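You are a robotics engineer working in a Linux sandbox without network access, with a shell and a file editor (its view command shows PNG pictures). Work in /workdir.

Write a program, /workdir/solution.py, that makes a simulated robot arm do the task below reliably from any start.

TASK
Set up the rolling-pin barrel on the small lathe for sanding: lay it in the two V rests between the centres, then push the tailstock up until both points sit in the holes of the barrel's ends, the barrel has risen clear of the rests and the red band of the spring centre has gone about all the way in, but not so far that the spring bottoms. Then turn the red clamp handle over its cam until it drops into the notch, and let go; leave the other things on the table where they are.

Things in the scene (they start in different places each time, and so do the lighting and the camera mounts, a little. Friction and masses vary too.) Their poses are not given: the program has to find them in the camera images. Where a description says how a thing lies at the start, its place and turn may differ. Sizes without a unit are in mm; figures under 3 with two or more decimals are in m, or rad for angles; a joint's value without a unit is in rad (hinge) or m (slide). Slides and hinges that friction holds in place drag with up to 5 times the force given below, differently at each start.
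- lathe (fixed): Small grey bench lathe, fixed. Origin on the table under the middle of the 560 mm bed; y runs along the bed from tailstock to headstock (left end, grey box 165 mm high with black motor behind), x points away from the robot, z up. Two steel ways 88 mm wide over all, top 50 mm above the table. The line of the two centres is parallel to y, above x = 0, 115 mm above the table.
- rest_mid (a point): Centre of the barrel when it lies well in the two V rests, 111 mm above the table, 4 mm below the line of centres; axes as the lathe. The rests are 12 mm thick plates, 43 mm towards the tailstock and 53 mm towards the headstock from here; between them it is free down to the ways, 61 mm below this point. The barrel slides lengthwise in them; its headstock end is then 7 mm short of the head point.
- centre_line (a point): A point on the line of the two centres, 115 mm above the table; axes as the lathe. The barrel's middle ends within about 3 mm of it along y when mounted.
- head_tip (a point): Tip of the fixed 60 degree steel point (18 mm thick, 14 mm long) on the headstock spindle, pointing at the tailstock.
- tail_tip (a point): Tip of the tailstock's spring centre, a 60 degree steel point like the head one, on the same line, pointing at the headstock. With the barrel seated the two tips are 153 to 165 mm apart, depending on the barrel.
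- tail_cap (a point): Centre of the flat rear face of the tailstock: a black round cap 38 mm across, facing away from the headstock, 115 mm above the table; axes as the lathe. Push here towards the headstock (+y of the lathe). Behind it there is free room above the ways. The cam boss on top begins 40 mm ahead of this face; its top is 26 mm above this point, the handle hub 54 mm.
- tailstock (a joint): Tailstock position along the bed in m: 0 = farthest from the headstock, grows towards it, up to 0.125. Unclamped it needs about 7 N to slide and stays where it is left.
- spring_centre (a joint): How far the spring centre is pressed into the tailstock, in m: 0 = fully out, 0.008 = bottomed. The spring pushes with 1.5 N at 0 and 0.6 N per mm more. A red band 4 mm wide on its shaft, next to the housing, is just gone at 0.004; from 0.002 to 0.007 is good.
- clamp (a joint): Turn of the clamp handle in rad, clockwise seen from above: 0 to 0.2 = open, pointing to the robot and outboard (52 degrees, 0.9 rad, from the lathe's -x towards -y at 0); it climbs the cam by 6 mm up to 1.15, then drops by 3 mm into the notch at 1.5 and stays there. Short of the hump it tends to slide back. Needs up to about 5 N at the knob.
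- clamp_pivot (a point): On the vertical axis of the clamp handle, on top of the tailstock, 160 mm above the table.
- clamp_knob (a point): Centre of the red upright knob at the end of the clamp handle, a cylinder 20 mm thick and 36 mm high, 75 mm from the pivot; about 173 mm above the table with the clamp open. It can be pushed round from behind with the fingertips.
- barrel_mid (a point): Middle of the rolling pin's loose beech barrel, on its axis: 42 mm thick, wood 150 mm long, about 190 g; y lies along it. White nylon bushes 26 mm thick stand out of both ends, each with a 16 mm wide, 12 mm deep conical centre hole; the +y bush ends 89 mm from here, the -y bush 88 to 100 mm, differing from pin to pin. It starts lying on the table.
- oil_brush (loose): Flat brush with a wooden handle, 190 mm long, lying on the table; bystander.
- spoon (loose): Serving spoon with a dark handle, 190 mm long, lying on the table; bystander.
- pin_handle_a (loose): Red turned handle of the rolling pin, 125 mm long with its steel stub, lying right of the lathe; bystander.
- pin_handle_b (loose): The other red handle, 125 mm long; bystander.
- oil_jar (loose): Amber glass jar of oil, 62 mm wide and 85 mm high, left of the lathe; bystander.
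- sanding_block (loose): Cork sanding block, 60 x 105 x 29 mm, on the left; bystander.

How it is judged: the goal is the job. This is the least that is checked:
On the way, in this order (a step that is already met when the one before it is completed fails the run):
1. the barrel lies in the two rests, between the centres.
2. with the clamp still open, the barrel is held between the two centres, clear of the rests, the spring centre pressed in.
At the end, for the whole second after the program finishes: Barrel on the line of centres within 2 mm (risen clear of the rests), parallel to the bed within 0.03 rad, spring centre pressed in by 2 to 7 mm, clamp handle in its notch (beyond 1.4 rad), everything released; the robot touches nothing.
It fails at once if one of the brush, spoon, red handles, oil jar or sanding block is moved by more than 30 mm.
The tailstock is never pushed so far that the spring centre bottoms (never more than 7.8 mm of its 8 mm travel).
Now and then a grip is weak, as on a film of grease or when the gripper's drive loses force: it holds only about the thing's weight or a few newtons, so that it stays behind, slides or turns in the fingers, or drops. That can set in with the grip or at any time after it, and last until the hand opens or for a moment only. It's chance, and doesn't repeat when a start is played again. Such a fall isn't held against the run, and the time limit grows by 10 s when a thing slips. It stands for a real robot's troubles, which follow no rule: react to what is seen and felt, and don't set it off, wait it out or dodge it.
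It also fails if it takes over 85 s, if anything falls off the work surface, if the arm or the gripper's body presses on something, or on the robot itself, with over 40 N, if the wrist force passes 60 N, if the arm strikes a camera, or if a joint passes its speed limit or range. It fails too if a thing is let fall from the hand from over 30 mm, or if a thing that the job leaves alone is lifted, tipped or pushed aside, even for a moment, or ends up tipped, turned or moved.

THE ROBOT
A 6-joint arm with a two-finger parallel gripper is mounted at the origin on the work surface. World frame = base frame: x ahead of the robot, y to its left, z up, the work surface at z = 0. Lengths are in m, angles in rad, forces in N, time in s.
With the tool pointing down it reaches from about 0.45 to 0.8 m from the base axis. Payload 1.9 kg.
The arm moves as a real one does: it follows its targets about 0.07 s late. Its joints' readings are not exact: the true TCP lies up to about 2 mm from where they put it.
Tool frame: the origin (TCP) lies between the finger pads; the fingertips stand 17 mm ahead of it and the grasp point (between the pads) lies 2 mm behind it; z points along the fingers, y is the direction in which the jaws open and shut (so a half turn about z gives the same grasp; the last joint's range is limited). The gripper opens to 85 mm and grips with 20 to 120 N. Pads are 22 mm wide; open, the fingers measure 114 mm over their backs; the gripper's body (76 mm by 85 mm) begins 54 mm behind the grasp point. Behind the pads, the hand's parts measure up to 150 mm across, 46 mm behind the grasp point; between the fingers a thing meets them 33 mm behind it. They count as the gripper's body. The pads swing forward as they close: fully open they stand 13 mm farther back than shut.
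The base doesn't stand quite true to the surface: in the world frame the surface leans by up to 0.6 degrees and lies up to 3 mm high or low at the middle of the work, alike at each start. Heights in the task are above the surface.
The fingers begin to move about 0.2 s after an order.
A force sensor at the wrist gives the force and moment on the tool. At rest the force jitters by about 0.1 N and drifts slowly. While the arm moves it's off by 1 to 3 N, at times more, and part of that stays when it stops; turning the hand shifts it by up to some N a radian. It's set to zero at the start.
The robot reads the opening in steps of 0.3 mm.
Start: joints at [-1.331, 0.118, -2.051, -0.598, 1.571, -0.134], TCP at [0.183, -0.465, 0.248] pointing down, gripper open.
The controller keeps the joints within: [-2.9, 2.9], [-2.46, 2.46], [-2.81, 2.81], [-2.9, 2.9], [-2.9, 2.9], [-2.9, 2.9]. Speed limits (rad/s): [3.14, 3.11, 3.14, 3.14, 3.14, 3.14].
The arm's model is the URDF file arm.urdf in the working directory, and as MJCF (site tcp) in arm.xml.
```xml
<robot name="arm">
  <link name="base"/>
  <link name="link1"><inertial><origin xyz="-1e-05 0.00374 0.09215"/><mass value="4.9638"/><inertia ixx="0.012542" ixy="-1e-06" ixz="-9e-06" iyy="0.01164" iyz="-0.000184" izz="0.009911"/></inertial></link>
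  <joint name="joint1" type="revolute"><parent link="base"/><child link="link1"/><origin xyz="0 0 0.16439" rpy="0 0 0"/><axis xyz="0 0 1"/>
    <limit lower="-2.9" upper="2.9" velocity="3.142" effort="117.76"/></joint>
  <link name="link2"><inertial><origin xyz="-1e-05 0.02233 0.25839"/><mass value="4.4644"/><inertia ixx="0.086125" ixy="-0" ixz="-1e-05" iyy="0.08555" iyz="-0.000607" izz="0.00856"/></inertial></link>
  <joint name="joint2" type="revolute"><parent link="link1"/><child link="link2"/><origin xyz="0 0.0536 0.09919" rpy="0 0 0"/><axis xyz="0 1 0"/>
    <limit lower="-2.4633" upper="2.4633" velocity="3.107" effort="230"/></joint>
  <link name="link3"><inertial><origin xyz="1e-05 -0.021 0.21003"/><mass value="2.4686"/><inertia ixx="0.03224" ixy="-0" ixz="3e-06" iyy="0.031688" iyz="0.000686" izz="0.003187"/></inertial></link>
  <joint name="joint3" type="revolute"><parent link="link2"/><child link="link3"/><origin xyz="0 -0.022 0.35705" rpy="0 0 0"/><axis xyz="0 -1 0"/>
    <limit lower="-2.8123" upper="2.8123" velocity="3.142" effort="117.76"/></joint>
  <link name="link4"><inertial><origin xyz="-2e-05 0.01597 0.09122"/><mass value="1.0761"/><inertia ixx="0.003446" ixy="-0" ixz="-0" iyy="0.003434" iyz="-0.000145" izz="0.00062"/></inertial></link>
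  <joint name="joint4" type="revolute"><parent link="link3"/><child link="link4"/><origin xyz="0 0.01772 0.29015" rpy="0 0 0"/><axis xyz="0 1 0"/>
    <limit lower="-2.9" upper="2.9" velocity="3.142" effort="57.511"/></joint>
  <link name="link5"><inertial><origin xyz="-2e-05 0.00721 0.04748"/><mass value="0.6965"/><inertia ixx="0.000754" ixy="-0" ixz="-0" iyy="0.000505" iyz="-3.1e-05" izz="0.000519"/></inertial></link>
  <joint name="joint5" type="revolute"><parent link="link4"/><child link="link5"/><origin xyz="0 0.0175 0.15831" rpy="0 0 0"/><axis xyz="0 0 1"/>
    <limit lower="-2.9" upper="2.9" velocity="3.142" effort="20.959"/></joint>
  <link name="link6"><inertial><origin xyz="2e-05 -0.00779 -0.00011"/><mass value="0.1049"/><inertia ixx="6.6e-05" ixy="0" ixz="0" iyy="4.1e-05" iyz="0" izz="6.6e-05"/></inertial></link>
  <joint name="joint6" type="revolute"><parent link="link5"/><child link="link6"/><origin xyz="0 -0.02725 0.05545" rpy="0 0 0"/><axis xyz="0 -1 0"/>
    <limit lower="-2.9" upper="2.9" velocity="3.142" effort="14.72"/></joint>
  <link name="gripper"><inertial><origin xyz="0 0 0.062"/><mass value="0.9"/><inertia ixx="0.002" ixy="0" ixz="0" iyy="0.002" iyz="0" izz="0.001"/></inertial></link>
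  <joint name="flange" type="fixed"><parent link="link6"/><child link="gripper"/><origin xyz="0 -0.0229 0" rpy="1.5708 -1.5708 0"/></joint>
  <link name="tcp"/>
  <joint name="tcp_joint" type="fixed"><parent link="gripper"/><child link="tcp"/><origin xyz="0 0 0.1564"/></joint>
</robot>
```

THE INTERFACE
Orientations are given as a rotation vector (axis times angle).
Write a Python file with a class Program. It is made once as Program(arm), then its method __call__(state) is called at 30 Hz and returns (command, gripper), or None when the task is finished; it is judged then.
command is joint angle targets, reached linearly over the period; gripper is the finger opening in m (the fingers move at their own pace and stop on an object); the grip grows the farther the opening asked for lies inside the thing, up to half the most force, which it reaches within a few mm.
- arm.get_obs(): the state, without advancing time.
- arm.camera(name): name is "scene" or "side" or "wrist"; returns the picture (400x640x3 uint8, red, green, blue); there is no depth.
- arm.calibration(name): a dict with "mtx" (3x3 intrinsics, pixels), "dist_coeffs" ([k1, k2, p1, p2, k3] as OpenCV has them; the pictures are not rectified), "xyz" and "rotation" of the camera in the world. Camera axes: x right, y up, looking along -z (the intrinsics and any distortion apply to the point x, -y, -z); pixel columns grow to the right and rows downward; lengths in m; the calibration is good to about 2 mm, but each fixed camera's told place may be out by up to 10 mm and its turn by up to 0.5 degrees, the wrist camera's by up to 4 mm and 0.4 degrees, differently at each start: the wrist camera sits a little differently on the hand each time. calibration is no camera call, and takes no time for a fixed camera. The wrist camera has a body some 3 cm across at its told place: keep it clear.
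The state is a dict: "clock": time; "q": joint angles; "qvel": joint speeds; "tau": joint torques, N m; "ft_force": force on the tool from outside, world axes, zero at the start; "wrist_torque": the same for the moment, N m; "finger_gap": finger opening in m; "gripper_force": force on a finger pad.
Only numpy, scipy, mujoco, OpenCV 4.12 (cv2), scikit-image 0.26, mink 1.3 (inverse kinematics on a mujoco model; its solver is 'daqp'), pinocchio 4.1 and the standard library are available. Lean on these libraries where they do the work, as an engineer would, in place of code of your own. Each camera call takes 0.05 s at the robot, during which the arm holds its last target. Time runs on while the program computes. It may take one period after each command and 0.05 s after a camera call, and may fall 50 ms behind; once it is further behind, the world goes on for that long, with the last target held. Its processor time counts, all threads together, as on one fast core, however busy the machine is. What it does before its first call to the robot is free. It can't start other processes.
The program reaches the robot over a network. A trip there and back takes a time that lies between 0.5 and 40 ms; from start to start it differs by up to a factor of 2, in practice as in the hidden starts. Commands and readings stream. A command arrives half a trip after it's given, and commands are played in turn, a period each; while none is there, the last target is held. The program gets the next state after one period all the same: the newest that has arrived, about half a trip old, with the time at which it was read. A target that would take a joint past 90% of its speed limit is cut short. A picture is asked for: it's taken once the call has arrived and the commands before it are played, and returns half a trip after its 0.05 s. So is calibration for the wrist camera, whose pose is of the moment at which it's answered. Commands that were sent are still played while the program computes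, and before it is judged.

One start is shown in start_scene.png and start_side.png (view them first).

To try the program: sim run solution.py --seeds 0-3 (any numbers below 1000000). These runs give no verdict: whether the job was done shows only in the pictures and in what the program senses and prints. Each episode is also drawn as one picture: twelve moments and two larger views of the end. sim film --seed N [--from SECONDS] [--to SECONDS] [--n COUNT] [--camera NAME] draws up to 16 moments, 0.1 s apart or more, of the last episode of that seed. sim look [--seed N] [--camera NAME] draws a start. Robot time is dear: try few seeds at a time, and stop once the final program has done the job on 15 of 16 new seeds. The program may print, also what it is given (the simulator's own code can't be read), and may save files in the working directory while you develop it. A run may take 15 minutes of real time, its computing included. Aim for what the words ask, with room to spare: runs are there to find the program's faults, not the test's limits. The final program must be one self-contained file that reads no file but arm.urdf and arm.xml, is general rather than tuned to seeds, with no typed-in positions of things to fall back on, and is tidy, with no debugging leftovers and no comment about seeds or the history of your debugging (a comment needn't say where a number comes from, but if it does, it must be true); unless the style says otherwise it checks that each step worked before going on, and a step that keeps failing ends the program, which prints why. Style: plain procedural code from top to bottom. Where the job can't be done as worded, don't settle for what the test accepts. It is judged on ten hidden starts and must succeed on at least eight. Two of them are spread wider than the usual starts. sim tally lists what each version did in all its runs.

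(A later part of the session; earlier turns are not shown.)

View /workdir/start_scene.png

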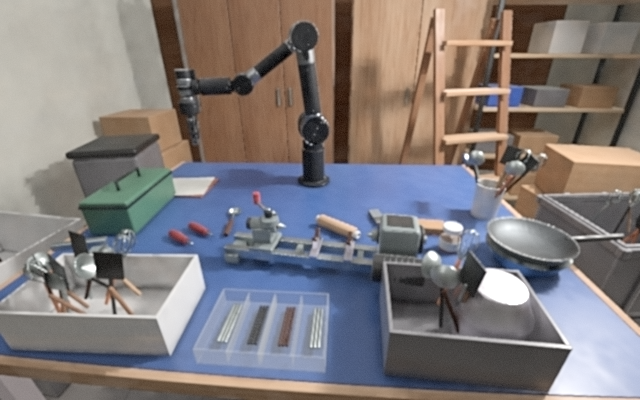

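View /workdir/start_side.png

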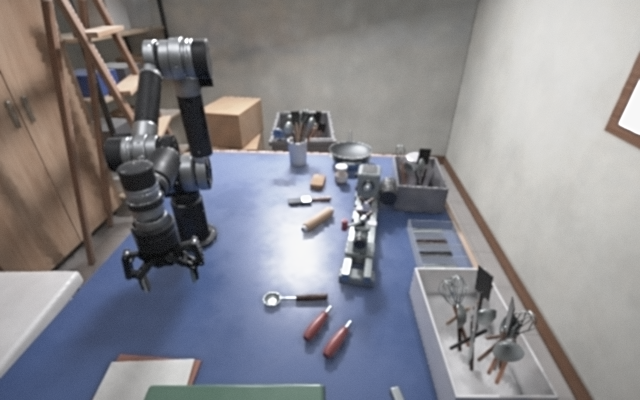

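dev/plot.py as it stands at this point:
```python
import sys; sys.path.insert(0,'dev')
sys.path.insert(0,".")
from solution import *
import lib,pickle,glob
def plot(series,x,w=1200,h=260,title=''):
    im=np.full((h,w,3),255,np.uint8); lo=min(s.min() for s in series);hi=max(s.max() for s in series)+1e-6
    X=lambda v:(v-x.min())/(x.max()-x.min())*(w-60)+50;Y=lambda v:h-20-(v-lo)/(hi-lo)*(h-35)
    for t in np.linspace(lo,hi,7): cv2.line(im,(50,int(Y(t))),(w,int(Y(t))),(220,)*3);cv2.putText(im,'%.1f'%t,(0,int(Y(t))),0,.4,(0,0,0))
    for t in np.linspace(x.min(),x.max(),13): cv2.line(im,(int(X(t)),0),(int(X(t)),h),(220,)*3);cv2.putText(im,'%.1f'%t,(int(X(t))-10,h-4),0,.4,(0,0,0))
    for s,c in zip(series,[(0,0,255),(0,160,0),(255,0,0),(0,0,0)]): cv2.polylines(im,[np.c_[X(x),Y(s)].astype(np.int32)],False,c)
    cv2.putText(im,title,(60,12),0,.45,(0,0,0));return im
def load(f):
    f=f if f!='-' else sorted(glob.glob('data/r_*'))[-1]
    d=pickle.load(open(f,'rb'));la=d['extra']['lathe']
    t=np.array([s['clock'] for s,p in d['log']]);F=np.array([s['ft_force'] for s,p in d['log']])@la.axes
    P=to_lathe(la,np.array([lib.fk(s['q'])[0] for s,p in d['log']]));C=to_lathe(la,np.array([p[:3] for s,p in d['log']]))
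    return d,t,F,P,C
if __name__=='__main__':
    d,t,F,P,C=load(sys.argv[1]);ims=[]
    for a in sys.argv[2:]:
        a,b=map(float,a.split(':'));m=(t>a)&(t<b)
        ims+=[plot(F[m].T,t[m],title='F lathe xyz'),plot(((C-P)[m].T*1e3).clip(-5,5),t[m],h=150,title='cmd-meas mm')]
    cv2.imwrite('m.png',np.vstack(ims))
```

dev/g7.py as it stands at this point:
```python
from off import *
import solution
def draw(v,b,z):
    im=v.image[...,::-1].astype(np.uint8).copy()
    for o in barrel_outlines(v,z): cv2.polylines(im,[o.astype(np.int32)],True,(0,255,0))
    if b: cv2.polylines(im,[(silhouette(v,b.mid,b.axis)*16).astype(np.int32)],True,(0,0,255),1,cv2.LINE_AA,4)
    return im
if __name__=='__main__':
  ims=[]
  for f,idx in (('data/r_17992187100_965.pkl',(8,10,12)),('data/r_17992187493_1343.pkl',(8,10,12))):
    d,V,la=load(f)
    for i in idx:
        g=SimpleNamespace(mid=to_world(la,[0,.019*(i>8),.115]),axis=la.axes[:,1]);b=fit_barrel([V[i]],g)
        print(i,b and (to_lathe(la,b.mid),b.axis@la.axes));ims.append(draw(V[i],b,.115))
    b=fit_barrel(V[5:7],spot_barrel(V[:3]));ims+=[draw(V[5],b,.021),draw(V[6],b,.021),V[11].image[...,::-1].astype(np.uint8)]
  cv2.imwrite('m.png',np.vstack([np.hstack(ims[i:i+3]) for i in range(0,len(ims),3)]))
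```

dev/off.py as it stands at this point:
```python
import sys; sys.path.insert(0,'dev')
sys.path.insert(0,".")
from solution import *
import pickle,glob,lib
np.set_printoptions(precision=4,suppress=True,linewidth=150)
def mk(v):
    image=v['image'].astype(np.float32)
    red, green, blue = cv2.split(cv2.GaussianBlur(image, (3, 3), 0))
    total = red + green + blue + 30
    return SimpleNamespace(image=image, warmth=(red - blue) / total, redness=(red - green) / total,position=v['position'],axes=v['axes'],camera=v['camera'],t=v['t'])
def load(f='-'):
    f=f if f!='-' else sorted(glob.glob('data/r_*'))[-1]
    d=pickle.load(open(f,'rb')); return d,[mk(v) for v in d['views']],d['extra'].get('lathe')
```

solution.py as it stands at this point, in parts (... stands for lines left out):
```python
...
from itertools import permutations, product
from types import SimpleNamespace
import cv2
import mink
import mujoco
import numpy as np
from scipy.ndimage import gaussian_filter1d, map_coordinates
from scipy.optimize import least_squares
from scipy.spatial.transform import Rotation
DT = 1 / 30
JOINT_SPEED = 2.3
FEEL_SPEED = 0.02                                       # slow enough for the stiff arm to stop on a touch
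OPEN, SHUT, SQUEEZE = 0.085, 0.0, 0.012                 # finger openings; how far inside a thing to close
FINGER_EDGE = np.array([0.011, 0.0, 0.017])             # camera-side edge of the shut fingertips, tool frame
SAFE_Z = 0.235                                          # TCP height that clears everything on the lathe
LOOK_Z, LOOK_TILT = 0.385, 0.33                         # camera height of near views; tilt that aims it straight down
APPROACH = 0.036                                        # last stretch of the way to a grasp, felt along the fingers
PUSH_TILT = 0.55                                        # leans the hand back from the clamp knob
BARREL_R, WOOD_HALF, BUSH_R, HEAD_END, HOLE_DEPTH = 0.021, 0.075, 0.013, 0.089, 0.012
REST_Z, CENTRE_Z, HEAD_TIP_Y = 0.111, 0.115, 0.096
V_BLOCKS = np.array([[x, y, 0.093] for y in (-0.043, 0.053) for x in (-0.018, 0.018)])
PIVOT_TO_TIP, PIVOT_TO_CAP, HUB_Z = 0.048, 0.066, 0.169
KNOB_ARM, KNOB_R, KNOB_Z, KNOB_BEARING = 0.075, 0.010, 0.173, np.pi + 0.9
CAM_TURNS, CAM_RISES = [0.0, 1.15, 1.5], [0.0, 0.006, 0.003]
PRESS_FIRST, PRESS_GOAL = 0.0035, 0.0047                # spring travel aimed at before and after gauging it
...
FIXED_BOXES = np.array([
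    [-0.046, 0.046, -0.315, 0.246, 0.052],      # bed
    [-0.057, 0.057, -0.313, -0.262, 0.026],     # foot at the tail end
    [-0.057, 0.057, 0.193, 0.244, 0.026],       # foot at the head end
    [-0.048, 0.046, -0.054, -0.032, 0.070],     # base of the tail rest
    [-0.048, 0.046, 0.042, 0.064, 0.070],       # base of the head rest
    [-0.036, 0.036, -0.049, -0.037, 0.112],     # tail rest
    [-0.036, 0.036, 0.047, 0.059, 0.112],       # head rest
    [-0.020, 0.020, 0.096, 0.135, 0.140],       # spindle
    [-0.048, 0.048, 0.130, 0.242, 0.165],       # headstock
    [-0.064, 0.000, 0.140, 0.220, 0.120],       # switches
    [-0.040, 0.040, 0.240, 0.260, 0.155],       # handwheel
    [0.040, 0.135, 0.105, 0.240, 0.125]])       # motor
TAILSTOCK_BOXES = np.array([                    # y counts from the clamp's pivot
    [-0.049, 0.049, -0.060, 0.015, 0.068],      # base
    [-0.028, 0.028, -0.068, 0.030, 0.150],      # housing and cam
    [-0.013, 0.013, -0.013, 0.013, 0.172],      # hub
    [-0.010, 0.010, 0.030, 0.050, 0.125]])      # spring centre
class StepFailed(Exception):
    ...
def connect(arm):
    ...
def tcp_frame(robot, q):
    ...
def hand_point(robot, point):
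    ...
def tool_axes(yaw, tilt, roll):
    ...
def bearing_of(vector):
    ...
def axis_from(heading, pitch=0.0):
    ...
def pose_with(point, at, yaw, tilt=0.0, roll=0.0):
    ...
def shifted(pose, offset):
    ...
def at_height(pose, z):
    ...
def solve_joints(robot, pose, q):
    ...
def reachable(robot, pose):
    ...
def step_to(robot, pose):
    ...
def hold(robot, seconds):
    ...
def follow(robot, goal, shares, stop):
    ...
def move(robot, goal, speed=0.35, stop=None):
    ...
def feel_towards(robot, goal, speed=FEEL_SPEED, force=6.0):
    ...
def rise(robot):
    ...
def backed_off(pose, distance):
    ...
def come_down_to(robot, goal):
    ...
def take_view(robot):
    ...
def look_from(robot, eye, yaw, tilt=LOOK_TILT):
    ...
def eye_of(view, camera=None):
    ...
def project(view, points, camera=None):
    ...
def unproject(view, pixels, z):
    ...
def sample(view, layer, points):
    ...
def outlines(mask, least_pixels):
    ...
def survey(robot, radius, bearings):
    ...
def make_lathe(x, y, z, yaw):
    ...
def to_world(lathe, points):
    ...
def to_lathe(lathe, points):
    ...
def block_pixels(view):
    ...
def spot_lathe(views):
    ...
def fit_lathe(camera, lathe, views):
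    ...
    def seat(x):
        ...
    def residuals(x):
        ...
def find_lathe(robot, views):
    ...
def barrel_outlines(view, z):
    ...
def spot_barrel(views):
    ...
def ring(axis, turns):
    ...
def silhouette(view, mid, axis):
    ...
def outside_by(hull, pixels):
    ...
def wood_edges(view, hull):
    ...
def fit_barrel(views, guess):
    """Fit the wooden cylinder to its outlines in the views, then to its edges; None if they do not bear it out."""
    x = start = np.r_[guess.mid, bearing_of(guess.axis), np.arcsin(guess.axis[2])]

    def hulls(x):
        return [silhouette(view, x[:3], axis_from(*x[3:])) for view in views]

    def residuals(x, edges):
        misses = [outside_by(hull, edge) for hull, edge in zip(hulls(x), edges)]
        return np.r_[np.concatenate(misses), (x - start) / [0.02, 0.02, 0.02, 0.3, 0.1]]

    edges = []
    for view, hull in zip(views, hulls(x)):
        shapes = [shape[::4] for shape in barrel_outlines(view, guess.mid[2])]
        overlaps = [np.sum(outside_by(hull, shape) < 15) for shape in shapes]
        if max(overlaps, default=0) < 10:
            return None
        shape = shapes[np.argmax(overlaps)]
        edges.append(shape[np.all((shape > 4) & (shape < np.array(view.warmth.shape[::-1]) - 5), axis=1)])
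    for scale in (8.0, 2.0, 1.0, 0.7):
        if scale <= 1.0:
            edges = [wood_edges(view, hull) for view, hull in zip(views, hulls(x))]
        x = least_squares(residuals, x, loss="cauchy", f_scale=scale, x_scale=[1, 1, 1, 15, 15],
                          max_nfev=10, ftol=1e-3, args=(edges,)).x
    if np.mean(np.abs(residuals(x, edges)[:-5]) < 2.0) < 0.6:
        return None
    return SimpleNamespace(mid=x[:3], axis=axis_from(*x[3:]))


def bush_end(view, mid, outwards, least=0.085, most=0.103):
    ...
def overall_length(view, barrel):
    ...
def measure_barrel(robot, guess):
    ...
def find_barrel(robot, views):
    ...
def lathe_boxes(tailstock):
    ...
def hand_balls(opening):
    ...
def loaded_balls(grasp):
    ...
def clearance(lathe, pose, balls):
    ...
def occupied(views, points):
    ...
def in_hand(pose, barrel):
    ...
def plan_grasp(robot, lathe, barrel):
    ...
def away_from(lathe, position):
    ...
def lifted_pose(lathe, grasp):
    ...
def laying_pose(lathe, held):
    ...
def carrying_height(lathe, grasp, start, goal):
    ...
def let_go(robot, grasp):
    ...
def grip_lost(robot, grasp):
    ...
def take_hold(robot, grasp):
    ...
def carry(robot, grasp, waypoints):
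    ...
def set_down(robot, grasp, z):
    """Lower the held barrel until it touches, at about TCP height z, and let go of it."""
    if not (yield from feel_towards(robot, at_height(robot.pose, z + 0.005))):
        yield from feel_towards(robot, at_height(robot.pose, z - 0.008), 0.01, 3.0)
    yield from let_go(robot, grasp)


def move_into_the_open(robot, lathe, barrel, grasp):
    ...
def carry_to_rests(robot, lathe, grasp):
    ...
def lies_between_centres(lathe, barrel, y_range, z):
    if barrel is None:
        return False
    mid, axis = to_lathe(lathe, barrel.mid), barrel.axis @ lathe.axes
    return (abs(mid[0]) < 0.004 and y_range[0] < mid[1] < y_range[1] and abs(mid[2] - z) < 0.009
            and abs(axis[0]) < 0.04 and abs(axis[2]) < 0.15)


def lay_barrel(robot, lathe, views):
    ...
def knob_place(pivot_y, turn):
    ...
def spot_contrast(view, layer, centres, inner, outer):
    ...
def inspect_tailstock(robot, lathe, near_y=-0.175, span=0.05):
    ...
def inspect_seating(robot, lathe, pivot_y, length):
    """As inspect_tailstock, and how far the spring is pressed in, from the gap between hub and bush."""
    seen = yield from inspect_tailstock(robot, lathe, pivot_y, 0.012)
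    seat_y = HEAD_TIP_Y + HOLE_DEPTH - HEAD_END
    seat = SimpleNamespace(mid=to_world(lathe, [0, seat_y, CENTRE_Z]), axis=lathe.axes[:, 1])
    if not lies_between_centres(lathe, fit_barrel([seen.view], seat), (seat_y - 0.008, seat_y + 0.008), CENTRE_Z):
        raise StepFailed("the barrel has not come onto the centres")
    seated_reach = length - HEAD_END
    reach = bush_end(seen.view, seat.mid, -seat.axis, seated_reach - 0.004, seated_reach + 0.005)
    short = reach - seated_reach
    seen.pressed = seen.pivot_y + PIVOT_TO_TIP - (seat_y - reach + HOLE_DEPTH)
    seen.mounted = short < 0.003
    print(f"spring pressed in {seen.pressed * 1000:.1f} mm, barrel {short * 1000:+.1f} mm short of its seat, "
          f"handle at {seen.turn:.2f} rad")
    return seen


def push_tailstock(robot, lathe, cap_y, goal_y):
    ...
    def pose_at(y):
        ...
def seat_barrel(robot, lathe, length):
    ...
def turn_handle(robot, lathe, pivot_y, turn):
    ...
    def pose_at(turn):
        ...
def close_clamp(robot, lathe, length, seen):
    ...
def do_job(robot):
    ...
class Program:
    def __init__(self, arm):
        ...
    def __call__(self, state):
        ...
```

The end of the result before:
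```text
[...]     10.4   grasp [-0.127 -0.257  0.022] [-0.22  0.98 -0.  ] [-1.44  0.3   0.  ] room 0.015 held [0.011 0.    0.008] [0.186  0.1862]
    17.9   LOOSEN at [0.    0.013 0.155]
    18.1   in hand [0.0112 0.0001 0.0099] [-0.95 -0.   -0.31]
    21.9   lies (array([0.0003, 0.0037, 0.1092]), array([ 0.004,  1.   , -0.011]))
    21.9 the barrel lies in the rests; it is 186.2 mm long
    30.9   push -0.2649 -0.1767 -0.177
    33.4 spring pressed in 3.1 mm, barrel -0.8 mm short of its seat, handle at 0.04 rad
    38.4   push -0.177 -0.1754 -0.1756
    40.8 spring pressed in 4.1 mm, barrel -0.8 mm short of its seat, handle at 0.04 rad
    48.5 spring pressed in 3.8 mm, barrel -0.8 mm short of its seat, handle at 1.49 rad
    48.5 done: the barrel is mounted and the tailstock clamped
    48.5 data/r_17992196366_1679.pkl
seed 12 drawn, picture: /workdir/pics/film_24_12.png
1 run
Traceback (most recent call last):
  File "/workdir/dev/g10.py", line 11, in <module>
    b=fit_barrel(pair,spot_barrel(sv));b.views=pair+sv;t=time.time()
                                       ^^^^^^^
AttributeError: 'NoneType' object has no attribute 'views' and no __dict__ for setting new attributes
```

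```bash
cd /workdir; sim film --seed 10 --from 24.2 --to 26 --n 6 --camera wrist; python - <<'E'
import sys;sys.path.insert(0,'dev')
from plot import *
d,t,F,P,C=load('data/r_17992195808_721.pkl')
for i in np.flatnonzero((t>25.0)&(t<26)): print(round(t[i],2),F[i].round(1),(P[i]*1e3).round(1),d['log'][i][0]['finger_gap'])
E
```

View /workdir/pics/part_3_10.png

```text
picture: /workdir/pics/part_3_10.png
25.03 [ 0.2 -0.1  0.1] [ -82.  -129.    49.5] 0.035912
25.07 [ 0.   0.1 -0.2] [ -81.8 -129.    48.8] 0.035912
25.1 [ 0.1  0.1 -0.2] [ -81.5 -129.    48.2] 0.035912
25.13 [ 0.1  0.1 -0.4] [ -81.3 -129.    47.5] 0.035912
25.17 [-0.2  0.2 -0.3] [ -81.1 -129.    46.9] 0.035912
25.2 [-0.4 -0.1 -0.3] [ -80.9 -129.    46.3] 0.035912
25.23 [-0.1  0.  -0.1] [ -80.7 -129.    45.7] 0.035912
25.27 [ 0.1 -0.  -0.3] [ -80.5 -129.    45. ] 0.035912
25.3 [ 0.1  0.  -0.4] [ -80.3 -129.    44.4] 0.035912
25.33 [ 0.2 -0.2 -0.2] [ -80.  -129.1   43.8] 0.035912
25.37 [ 0.3  0.1 -0. ] [ -79.8 -129.1   43.2] 0.035912
25.4 [ 0.  -0.1 -0.2] [ -79.6 -129.1   42.5] 0.035912
25.43 [0.2 0.1 0.1] [ -79.4 -129.1   41.9] 0.035912
25.47 [ 0.1 -0.1  0.2] [ -79.2 -129.1   41.3] 0.035912
25.5 [ 0.1 -0.3  0.4] [ -79.  -129.1   40.7] 0.035912
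25.53 [ 0.3 -0.2  0.1] [ -78.7 -129.1   40.1] 0.035912
25.57 [ 0.2 -0.  -0.2] [ -78.5 -129.1   39.4] 0.035912
25.6 [ 0.3 -0.3 -0.1] [ -78.3 -129.1   38.8] 0.035912
25.63 [ 0.3 -0.  -0. ] [ -78.1 -129.1   38.2] 0.035912
25.67 [-0.1 -0.  -0.2] [ -77.9 -129.1   37.6] 0.035912
25.7 [-0.4 -0.  -0. ] [ -77.7 -129.1   37. ] 0.035912
25.73 [-0.2 -0.1  0. ] [ -77.4 -129.1   36.4] 0.035912
25.77 [-0.  -0.2  0. ] [ -77.2 -129.2   35.7] 0.035912
25.8 [-0.  -0.1  0.3] [ -77.  -129.2   35.1] 0.035912
25.83 [0.3 0.3 0.1] [ -76.8 -129.2   34.5] 0.035912
25.87 [ 0.4  0.2 -0.1] [ -76.6 -129.2   33.9] 0.035912
25.9 [ 0.2 -0.2  0. ] [ -76.3 -129.2   33.3] 0.035912
25.93 [-5.1 -0.3  4.7] [ -76.1 -129.2   32.7] 0.035912
25.97 [-19.9   0.5  16.9] [ -75.9 -129.2   32.5] 0.035912
```

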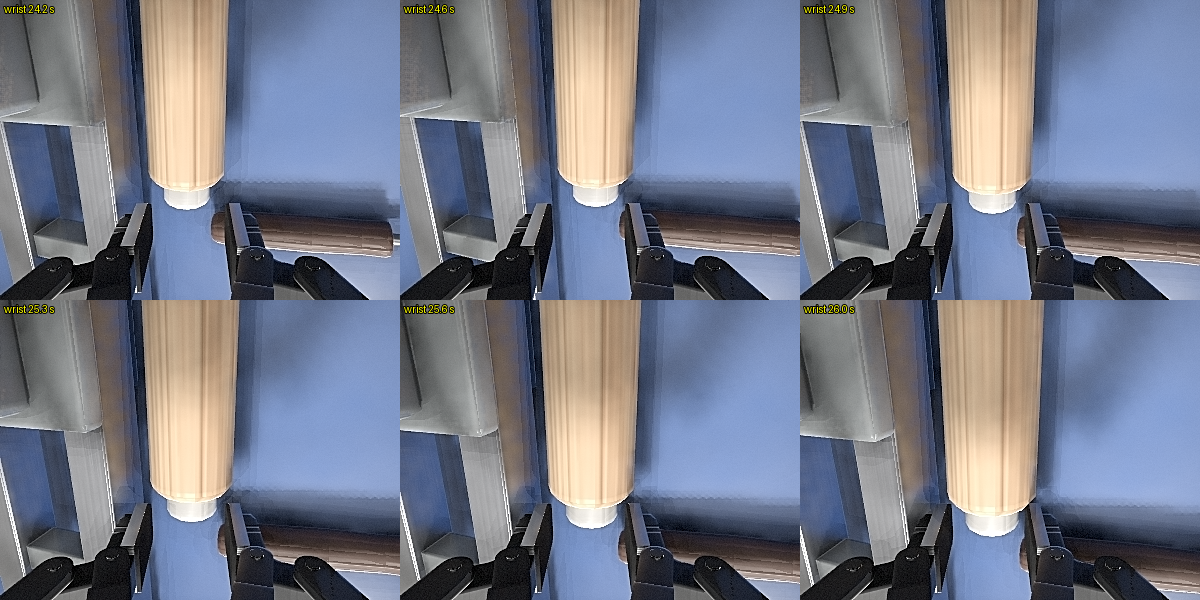

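```bash
cd /workdir; cat solution.py dev/rec.py > dev/t.py; sim run dev/t.py --seeds 13-20 | grep -v "drawn\|lathe fit\|push"
```

```text
seed 13: ran (36.53 s, 0.31 s of it while the program computed)
  peaks (forces smoothed over 0.04 s; joint_speed as a share of its limit): {'wrist_N': 15.69, 'joint_speed': 0.71}
  printed:
    7.3 rests at [0.638 0.124 0.003], lathe turned -0.070 rad
    10.6   grasp [-0.145 -0.108  0.019] [-0.61 -0.79 -0.01] [0.84 0.01 0.  ] room 0.039 held [-0.    -0.     0.002] [0.186  0.1862]
    18.3   in hand [-0.0026 -0.0003  0.0053] [-1.    0.   -0.04]
    24.1   lies (array([-0.0004,  0.0012,  0.1074]), array([0.002, 1.   , 0.013]))
    24.1 the barrel lies in the rests; it is 186.2 mm long
    35.1   lies (array([0.0008, 0.023 , 0.1037]), array([-0.014,  0.997,  0.07 ]))
    35.1 stopped: the barrel has not come onto the centres
    35.1 data/r_17992197406_1242.pkl
seed 14: ran (49.48 s, 0.34 s of it while the program computed)
  peaks (forces smoothed over 0.04 s; joint_speed as a share of its limit): {'wrist_N': 22.39, 'joint_speed': 0.72}
  printed:
    7.5 rests at [ 0.613 -0.024  0.002], lathe turned 0.108 rad
    11.0   grasp [-0.253 -0.143  0.021] [-0.93  0.36 -0.02] [-0.26  0.02  0.  ] room 0.097 held [-0.    -0.     0.002] [0.1862 0.186 ]
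    17.7   in hand [-0.0034 -0.0001  0.006 ] [-1.    0.   -0.03]
    23.2   lies (array([-0.0005,  0.0012,  0.1083]), array([0.002, 1.   , 0.003]))
    23.2 the barrel lies in the rests; it is 186.2 mm long
    33.3 spring pressed in 2.8 mm, barrel -0.8 mm short of its seat, handle at 0.08 rad
    40.5 spring pressed in 4.4 mm, barrel -0.8 mm short of its seat, handle at 0.08 rad
    48.0 spring pressed in 3.8 mm, barrel -0.5 mm short of its seat, handle at 1.50 rad
    48.0 done: the barrel is mounted and the tailstock clamped
    48.0 data/r_17992197728_244.pkl
seed 15: ran (46.71 s, 0.33 s of it while the program computed)
  peaks (forces smoothed over 0.04 s; joint_speed as a share of its limit): {'wrist_N': 18.23, 'joint_speed': 0.75}
  printed:
    7.3 rests at [0.631 0.121 0.001], lathe turned -0.135 rad
    10.7   grasp [-0.183 -0.28   0.023] [-0.33 -0.94  0.  ] [ 1.09 -0.    0.  ] room 0.062 held [0.    0.    0.002] [0.179  0.1795]
    19.7   in hand [-0.0003 -0.0011  0.0132] [-1.    0.01 -0.06]
    19.7 the barrel has moved in the fingers; allowing for it
    26.0   lies (array([-0.0001,  0.0011,  0.1091]), array([0.   , 1.   , 0.009]))
    26.0 the barrel lies in the rests; it is 179.5 mm long
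    37.5 spring pressed in 3.9 mm, barrel -0.3 mm short of its seat, handle at 0.04 rad
    45.2 spring pressed in 3.6 mm, barrel -0.3 mm short of its seat, handle at 1.50 rad
    45.2 done: the barrel is mounted and the tailstock clamped
    45.2 data/r_17992197658_1208.pkl
seed 16: ran (50.31 s, 0.34 s of it while the program computed)
  peaks (forces smoothed over 0.04 s; joint_speed as a share of its limit): {'wrist_N': 19.98, 'joint_speed': 0.73}
  printed:
    7.6 rests at [ 0.621 -0.028  0.002], lathe turned -0.044 rad
    11.0   grasp [-0.171 -0.056  0.022] [ 0.98 -0.21  0.02] [-0.26  0.02  0.  ] room 0.047 held [-0.     0.     0.002] [0.189  0.1885]
    18.0   in hand [-0.0021 -0.0006  0.0059] [1.   0.   0.01]
    23.5   lies (array([-0.0003,  0.0005,  0.1098]), array([ 0.002,  1.   , -0.013]))
    23.5 the barrel lies in the rests; it is 189.0 mm long
    33.9 spring pressed in 2.5 mm, barrel -1.0 mm short of its seat, handle at 0.04 rad
    41.2 spring pressed in 4.5 mm, barrel -1.0 mm short of its seat, handle at 0.04 rad
    48.8 spring pressed in 4.1 mm, barrel -0.8 mm short of its seat, handle at 1.50 rad
    48.8 done: the barrel is mounted and the tailstock clamped
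    48.8 data/r_17992197750_281.pkl
seed 17: ran (85.34 s, 0.47 s of it while the program computed)
  peaks (forces smoothed over 0.04 s; joint_speed as a share of its limit): {'wrist_N': 12.14, 'joint_speed': 0.7}
  printed:
    7.3 rests at [0.636 0.069 0.001], lathe turned -0.039 rad
    11.2   grasp [-0.255  0.213  0.02 ] [-0.49  0.87 -0.  ] [ 2.05 -0.    0.  ] room 0.127 held [ 0.    -0.     0.002] [0.1852 0.1855]
    25.7 the barrel moved too far in the fingers
    29.9   grasp [-0.255  0.214  0.02 ] [-0.5   0.87 -0.  ] [ 2.06 -0.    0.  ] room 0.127 held [0.    0.    0.002] [0.1852 0.1852]
    44.8 the barrel moved too far in the fingers
    49.0   grasp [-0.253  0.214  0.02 ] [-0.5   0.87 -0.  ] [ 2.06 -0.    0.  ] room 0.126 held [0.    0.    0.002] [0.1852 0.1852]
    63.8 the barrel moved too far in the fingers
    68.1   grasp [-0.252  0.215  0.02 ] [-0.5   0.87 -0.  ] [ 2.06 -0.    0.  ] room 0.125 held [-0.     0.     0.002] [0.1852 0.1852]
    75.9   in hand [-0.0031 -0.0006  0.0099] [ 1.   -0.01 -0.07]
    75.9 the barrel has moved in the fingers; allowing for it
    82.0   lies (array([-0.0003,  0.0031,  0.1084]), array([ 0.002,  1.   , -0.012]))
    82.0 the barrel lies in the rests; it is 185.5 mm long
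    84.0 TIME
    84.0 data/r_17992198433_686.pkl
seed 18: ran (51.15 s, 0.32 s of it while the program computed)
  peaks (forces smoothed over 0.04 s; joint_speed as a share of its limit): {'wrist_N': 16.71, 'joint_speed': 0.7}
  printed:
    7.3 rests at [0.578 0.076 0.001], lathe turned -0.123 rad
    11.2   grasp [-0.193  0.208  0.021] [-1.    0.03 -0.01] [-0.16  0.01  0.  ] room 0.028 held [-0.    -0.     0.002] [0.1845 0.1845]
    18.4   in hand [-0.0017 -0.0001  0.0046] [-1.   -0.    0.01]
    23.9   lies (array([-0.    ,  0.0005,  0.1095]), array([ 0.002,  1.   , -0.004]))
    23.9 the barrel lies in the rests; it is 184.5 mm long
    34.6 spring pressed in 3.3 mm, barrel -0.3 mm short of its seat, handle at 0.08 rad
    42.1 spring pressed in 4.4 mm, barrel -0.3 mm short of its seat, handle at 0.08 rad
    49.7 spring pressed in 4.1 mm, barrel -0.3 mm short of its seat, handle at 1.49 rad
    49.7 done: the barrel is mounted and the tailstock clamped
    49.7 data/r_17992198537_763.pkl
seed 19: ran (51.53 s, 0.33 s of it while the program computed)
  peaks (forces smoothed over 0.04 s; joint_speed as a share of its limit): {'wrist_N': 20.34, 'joint_speed': 0.72}
  printed:
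    7.3 rests at [0.618 0.13  0.002], lathe turned -0.131 rad
    10.6   grasp [-0.149 -0.247  0.02 ] [ 0.02  1.   -0.01] [ 1.42 -0.01  0.  ] room 0.016 held [ 0.012 -0.     0.002] [0.185  0.1857]
    18.6   in hand [ 0.0117 -0.0007  0.0035] [ 1. -0. -0.]
    24.4   lies (array([-0.0007,  0.0005,  0.1075]), array([-0.  ,  1.  , -0.01]))
    24.4 the barrel lies in the rests; it is 185.7 mm long
    35.1 spring pressed in 3.1 mm, barrel -1.0 mm short of its seat, handle at 0.12 rad
    42.6 spring pressed in 3.9 mm, barrel -1.3 mm short of its seat, handle at 0.13 rad
    50.1 spring pressed in 3.6 mm, barrel -1.3 mm short of its seat, handle at 1.49 rad
    50.1 done: the barrel is mounted and the tailstock clamped
    50.1 data/r_17992198610_1297.pkl
seed 20: ran (52.01 s, 0.38 s of it while the program computed)
  peaks (forces smoothed over 0.04 s; joint_speed as a share of its limit): {'wrist_N': 16.93, 'joint_speed': 0.71}
  printed:
    7.2 rests at [0.564 0.111 0.   ], lathe turned 0.006 rad
    10.8   grasp [-0.053 -0.437  0.022] [ 0.22  0.97 -0.02] [-1.79  0.02  0.  ] room 0.092 held [-0.    -0.     0.002] [0.185 0.185]
    19.1   in hand [-0.0011  0.0001  0.0044] [-1.    0.   -0.01]
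    24.6   lies (array([0.0004, 0.0003, 0.109 ]), array([-0.002,  1.   ,  0.002]))
    24.6 the barrel lies in the rests; it is 185.0 mm long
    35.6 spring pressed in 3.6 mm, barrel +0.0 mm short of its seat, handle at 0.13 rad
    43.1 spring pressed in 4.7 mm, barrel +0.3 mm short of its seat, handle at 0.13 rad
    50.5 spring pressed in 4.1 mm, barrel +0.3 mm short of its seat, handle at 1.50 rad
    50.5 done: the barrel is mounted and the tailstock clamped
    50.5 data/r_17992198620_1108.pkl
8 run
```

```bash
cd /workdir; cat > dev/g11.py <<'E'
from g7 import *
ims=[]
def rb(v): return cv2.applyColorMap(np.clip(100+(v.image[...,0]-v.image[...,2])*2,0,255).astype(np.uint8),cv2.COLORMAP_JET)
def show(v,g):
    b=fit_barrel([v],g);im=draw(v,b or g,g.mid[2])
    for p in wood_edges(v,silhouette(v,(b or g).mid,(b or g).axis)): cv2.circle(im,tuple(p.round().astype(int)),1,(255,0,0),-1)
    ims.extend([v.image[...,::-1].astype(np.uint8),im,rb(v)])
d,V,la=load('data/r_17992197406_1242.pkl');show(V[11],SimpleNamespace(mid=to_world(la,[0,.019,.115]),axis=la.axes[:,1]))
for f in ('data/r_17992198433_686.pkl','data/r_17992197658_1208.pkl','data/r_17992197728_244.pkl'):
    d,V,la=load(f);v=V[8];show(v,SimpleNamespace(mid=v.position-[0,0,.002],axis=la.axes[:,1]))
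cv2.imwrite('m.png',np.vstack([np.hstack(ims[i:i+3]) for i in range(0,len(ims),3)]))
E
python dev/g11.py
```

View /workdir/m.png

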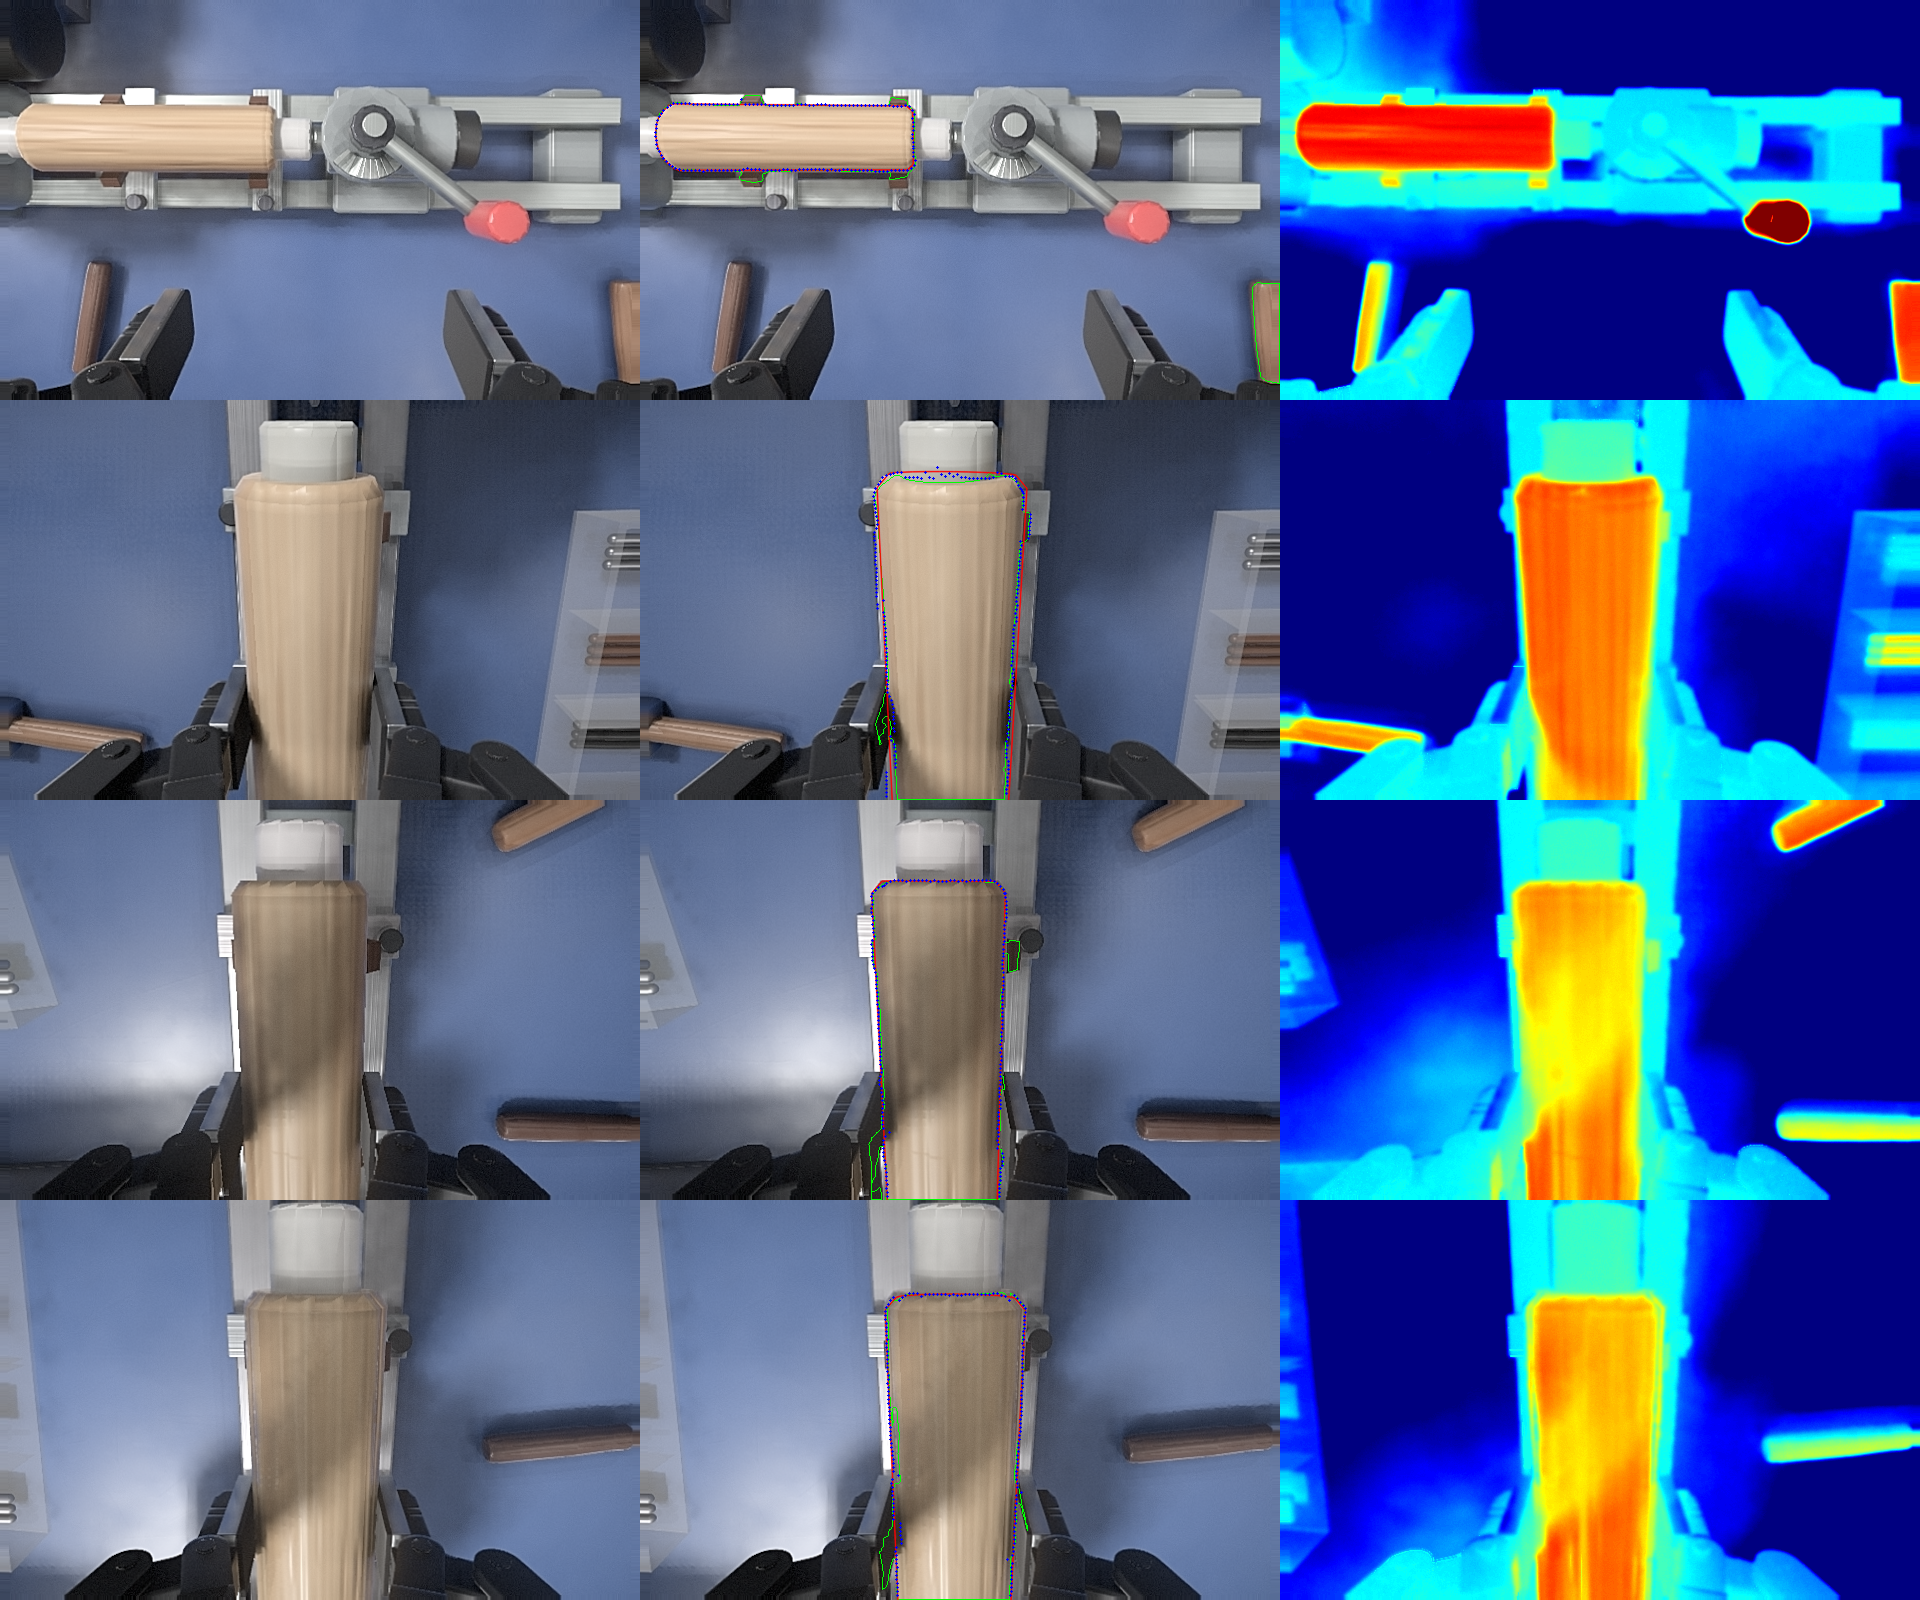

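```bash
cd /workdir; python - <<'E'
s=open('solution.py').read()
def rep(a,b):
    global s
    assert s.count(a)==1,(s.count(a),a); s=s.replace(a,b)
rep('''    def residuals(x, edges):
        misses = [outside_by(hull, edge) for hull, edge in zip(hulls(x), edges)]
''','''    def residuals(x, edges):
        misses = [outside_by(hull, edge) * mm for hull, edge, mm in zip(hulls(x), edges, mm_per_pixel)]
''')
rep('''    x = start = np.r_[guess.mid, bearing_of(guess.axis), np.arcsin(guess.axis[2])]
''','''    x = start = np.r_[guess.mid, bearing_of(guess.axis), np.arcsin(guess.axis[2])]
    mm_per_pixel = [1000 * np.linalg.norm(eye_of(view)[0] - guess.mid) / view.camera.mtx[0, 0] for view in views]
''')
rep("for scale in (8.0, 2.0, 1.0, 0.7):\n        if scale <= 1.0:","for scale in (6.0, 1.5, 0.8, 0.5):\n        if scale < 1.0:")
rep("[:-5]) < 2.0) < 0.6:","[:-5]) < 1.8) < 0.6:")
rep("abs(mid[2] - z) < 0.009\n            and abs(axis[0]) < 0.04 and abs(axis[2]) < 0.15)","abs(mid[2] - z) < 0.02\n            and abs(axis[0]) < 0.05 and abs(axis[2]) < 0.2)")
rep("(seat_y - 0.008, seat_y + 0.008)","(seat_y - 0.008, seat_y + 0.012)")
rep("z - 0.008), 0.01, 3.0)","z - 0.012), 0.01, 3.0)")
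open('solution.py','w').write(s)
E
cat > dev/g12.py <<'E'
from off import *
for f in sorted(glob.glob('data/r_*'))[-12:]:
    d,V,la=load(f)
    gf=np.array([(s['clock'],s['gripper_force'],s['finger_gap']) for s,p in d['log']]);m=(gf[:,2]>.03)&(gf[:,2]<.0415)&(gf[:,0]<26)
    print(f,'force',np.percentile(gf[m,1],[0,5,50]).round(1),'gap',np.unique(gf[m,2].round(4))[:6])
    for v in V[8:]:
        p=to_lathe(la,v.position)
        if p[2]<.17:
            b=fit_barrel([v],SimpleNamespace(mid=v.position-[0,0,.002],axis=la.axes[:,1]));print('   ',b and ((b.mid-v.position)@v.axes,b.axis@v.axes))
E
python dev/g12.py
```

```text
Traceback (most recent call last):
  File "/workdir/dev/g12.py", line 5, in <module>
    print(f,'force',np.percentile(gf[m,1],[0,5,50]).round(1),'gap',np.unique(gf[m,2].round(4))[:6])
                    ~~~~~~~~~~~~~^^^^^^^^^^^^^^^^^^
IndexError: index -1 is out of bounds for axis 0 with size 0
```

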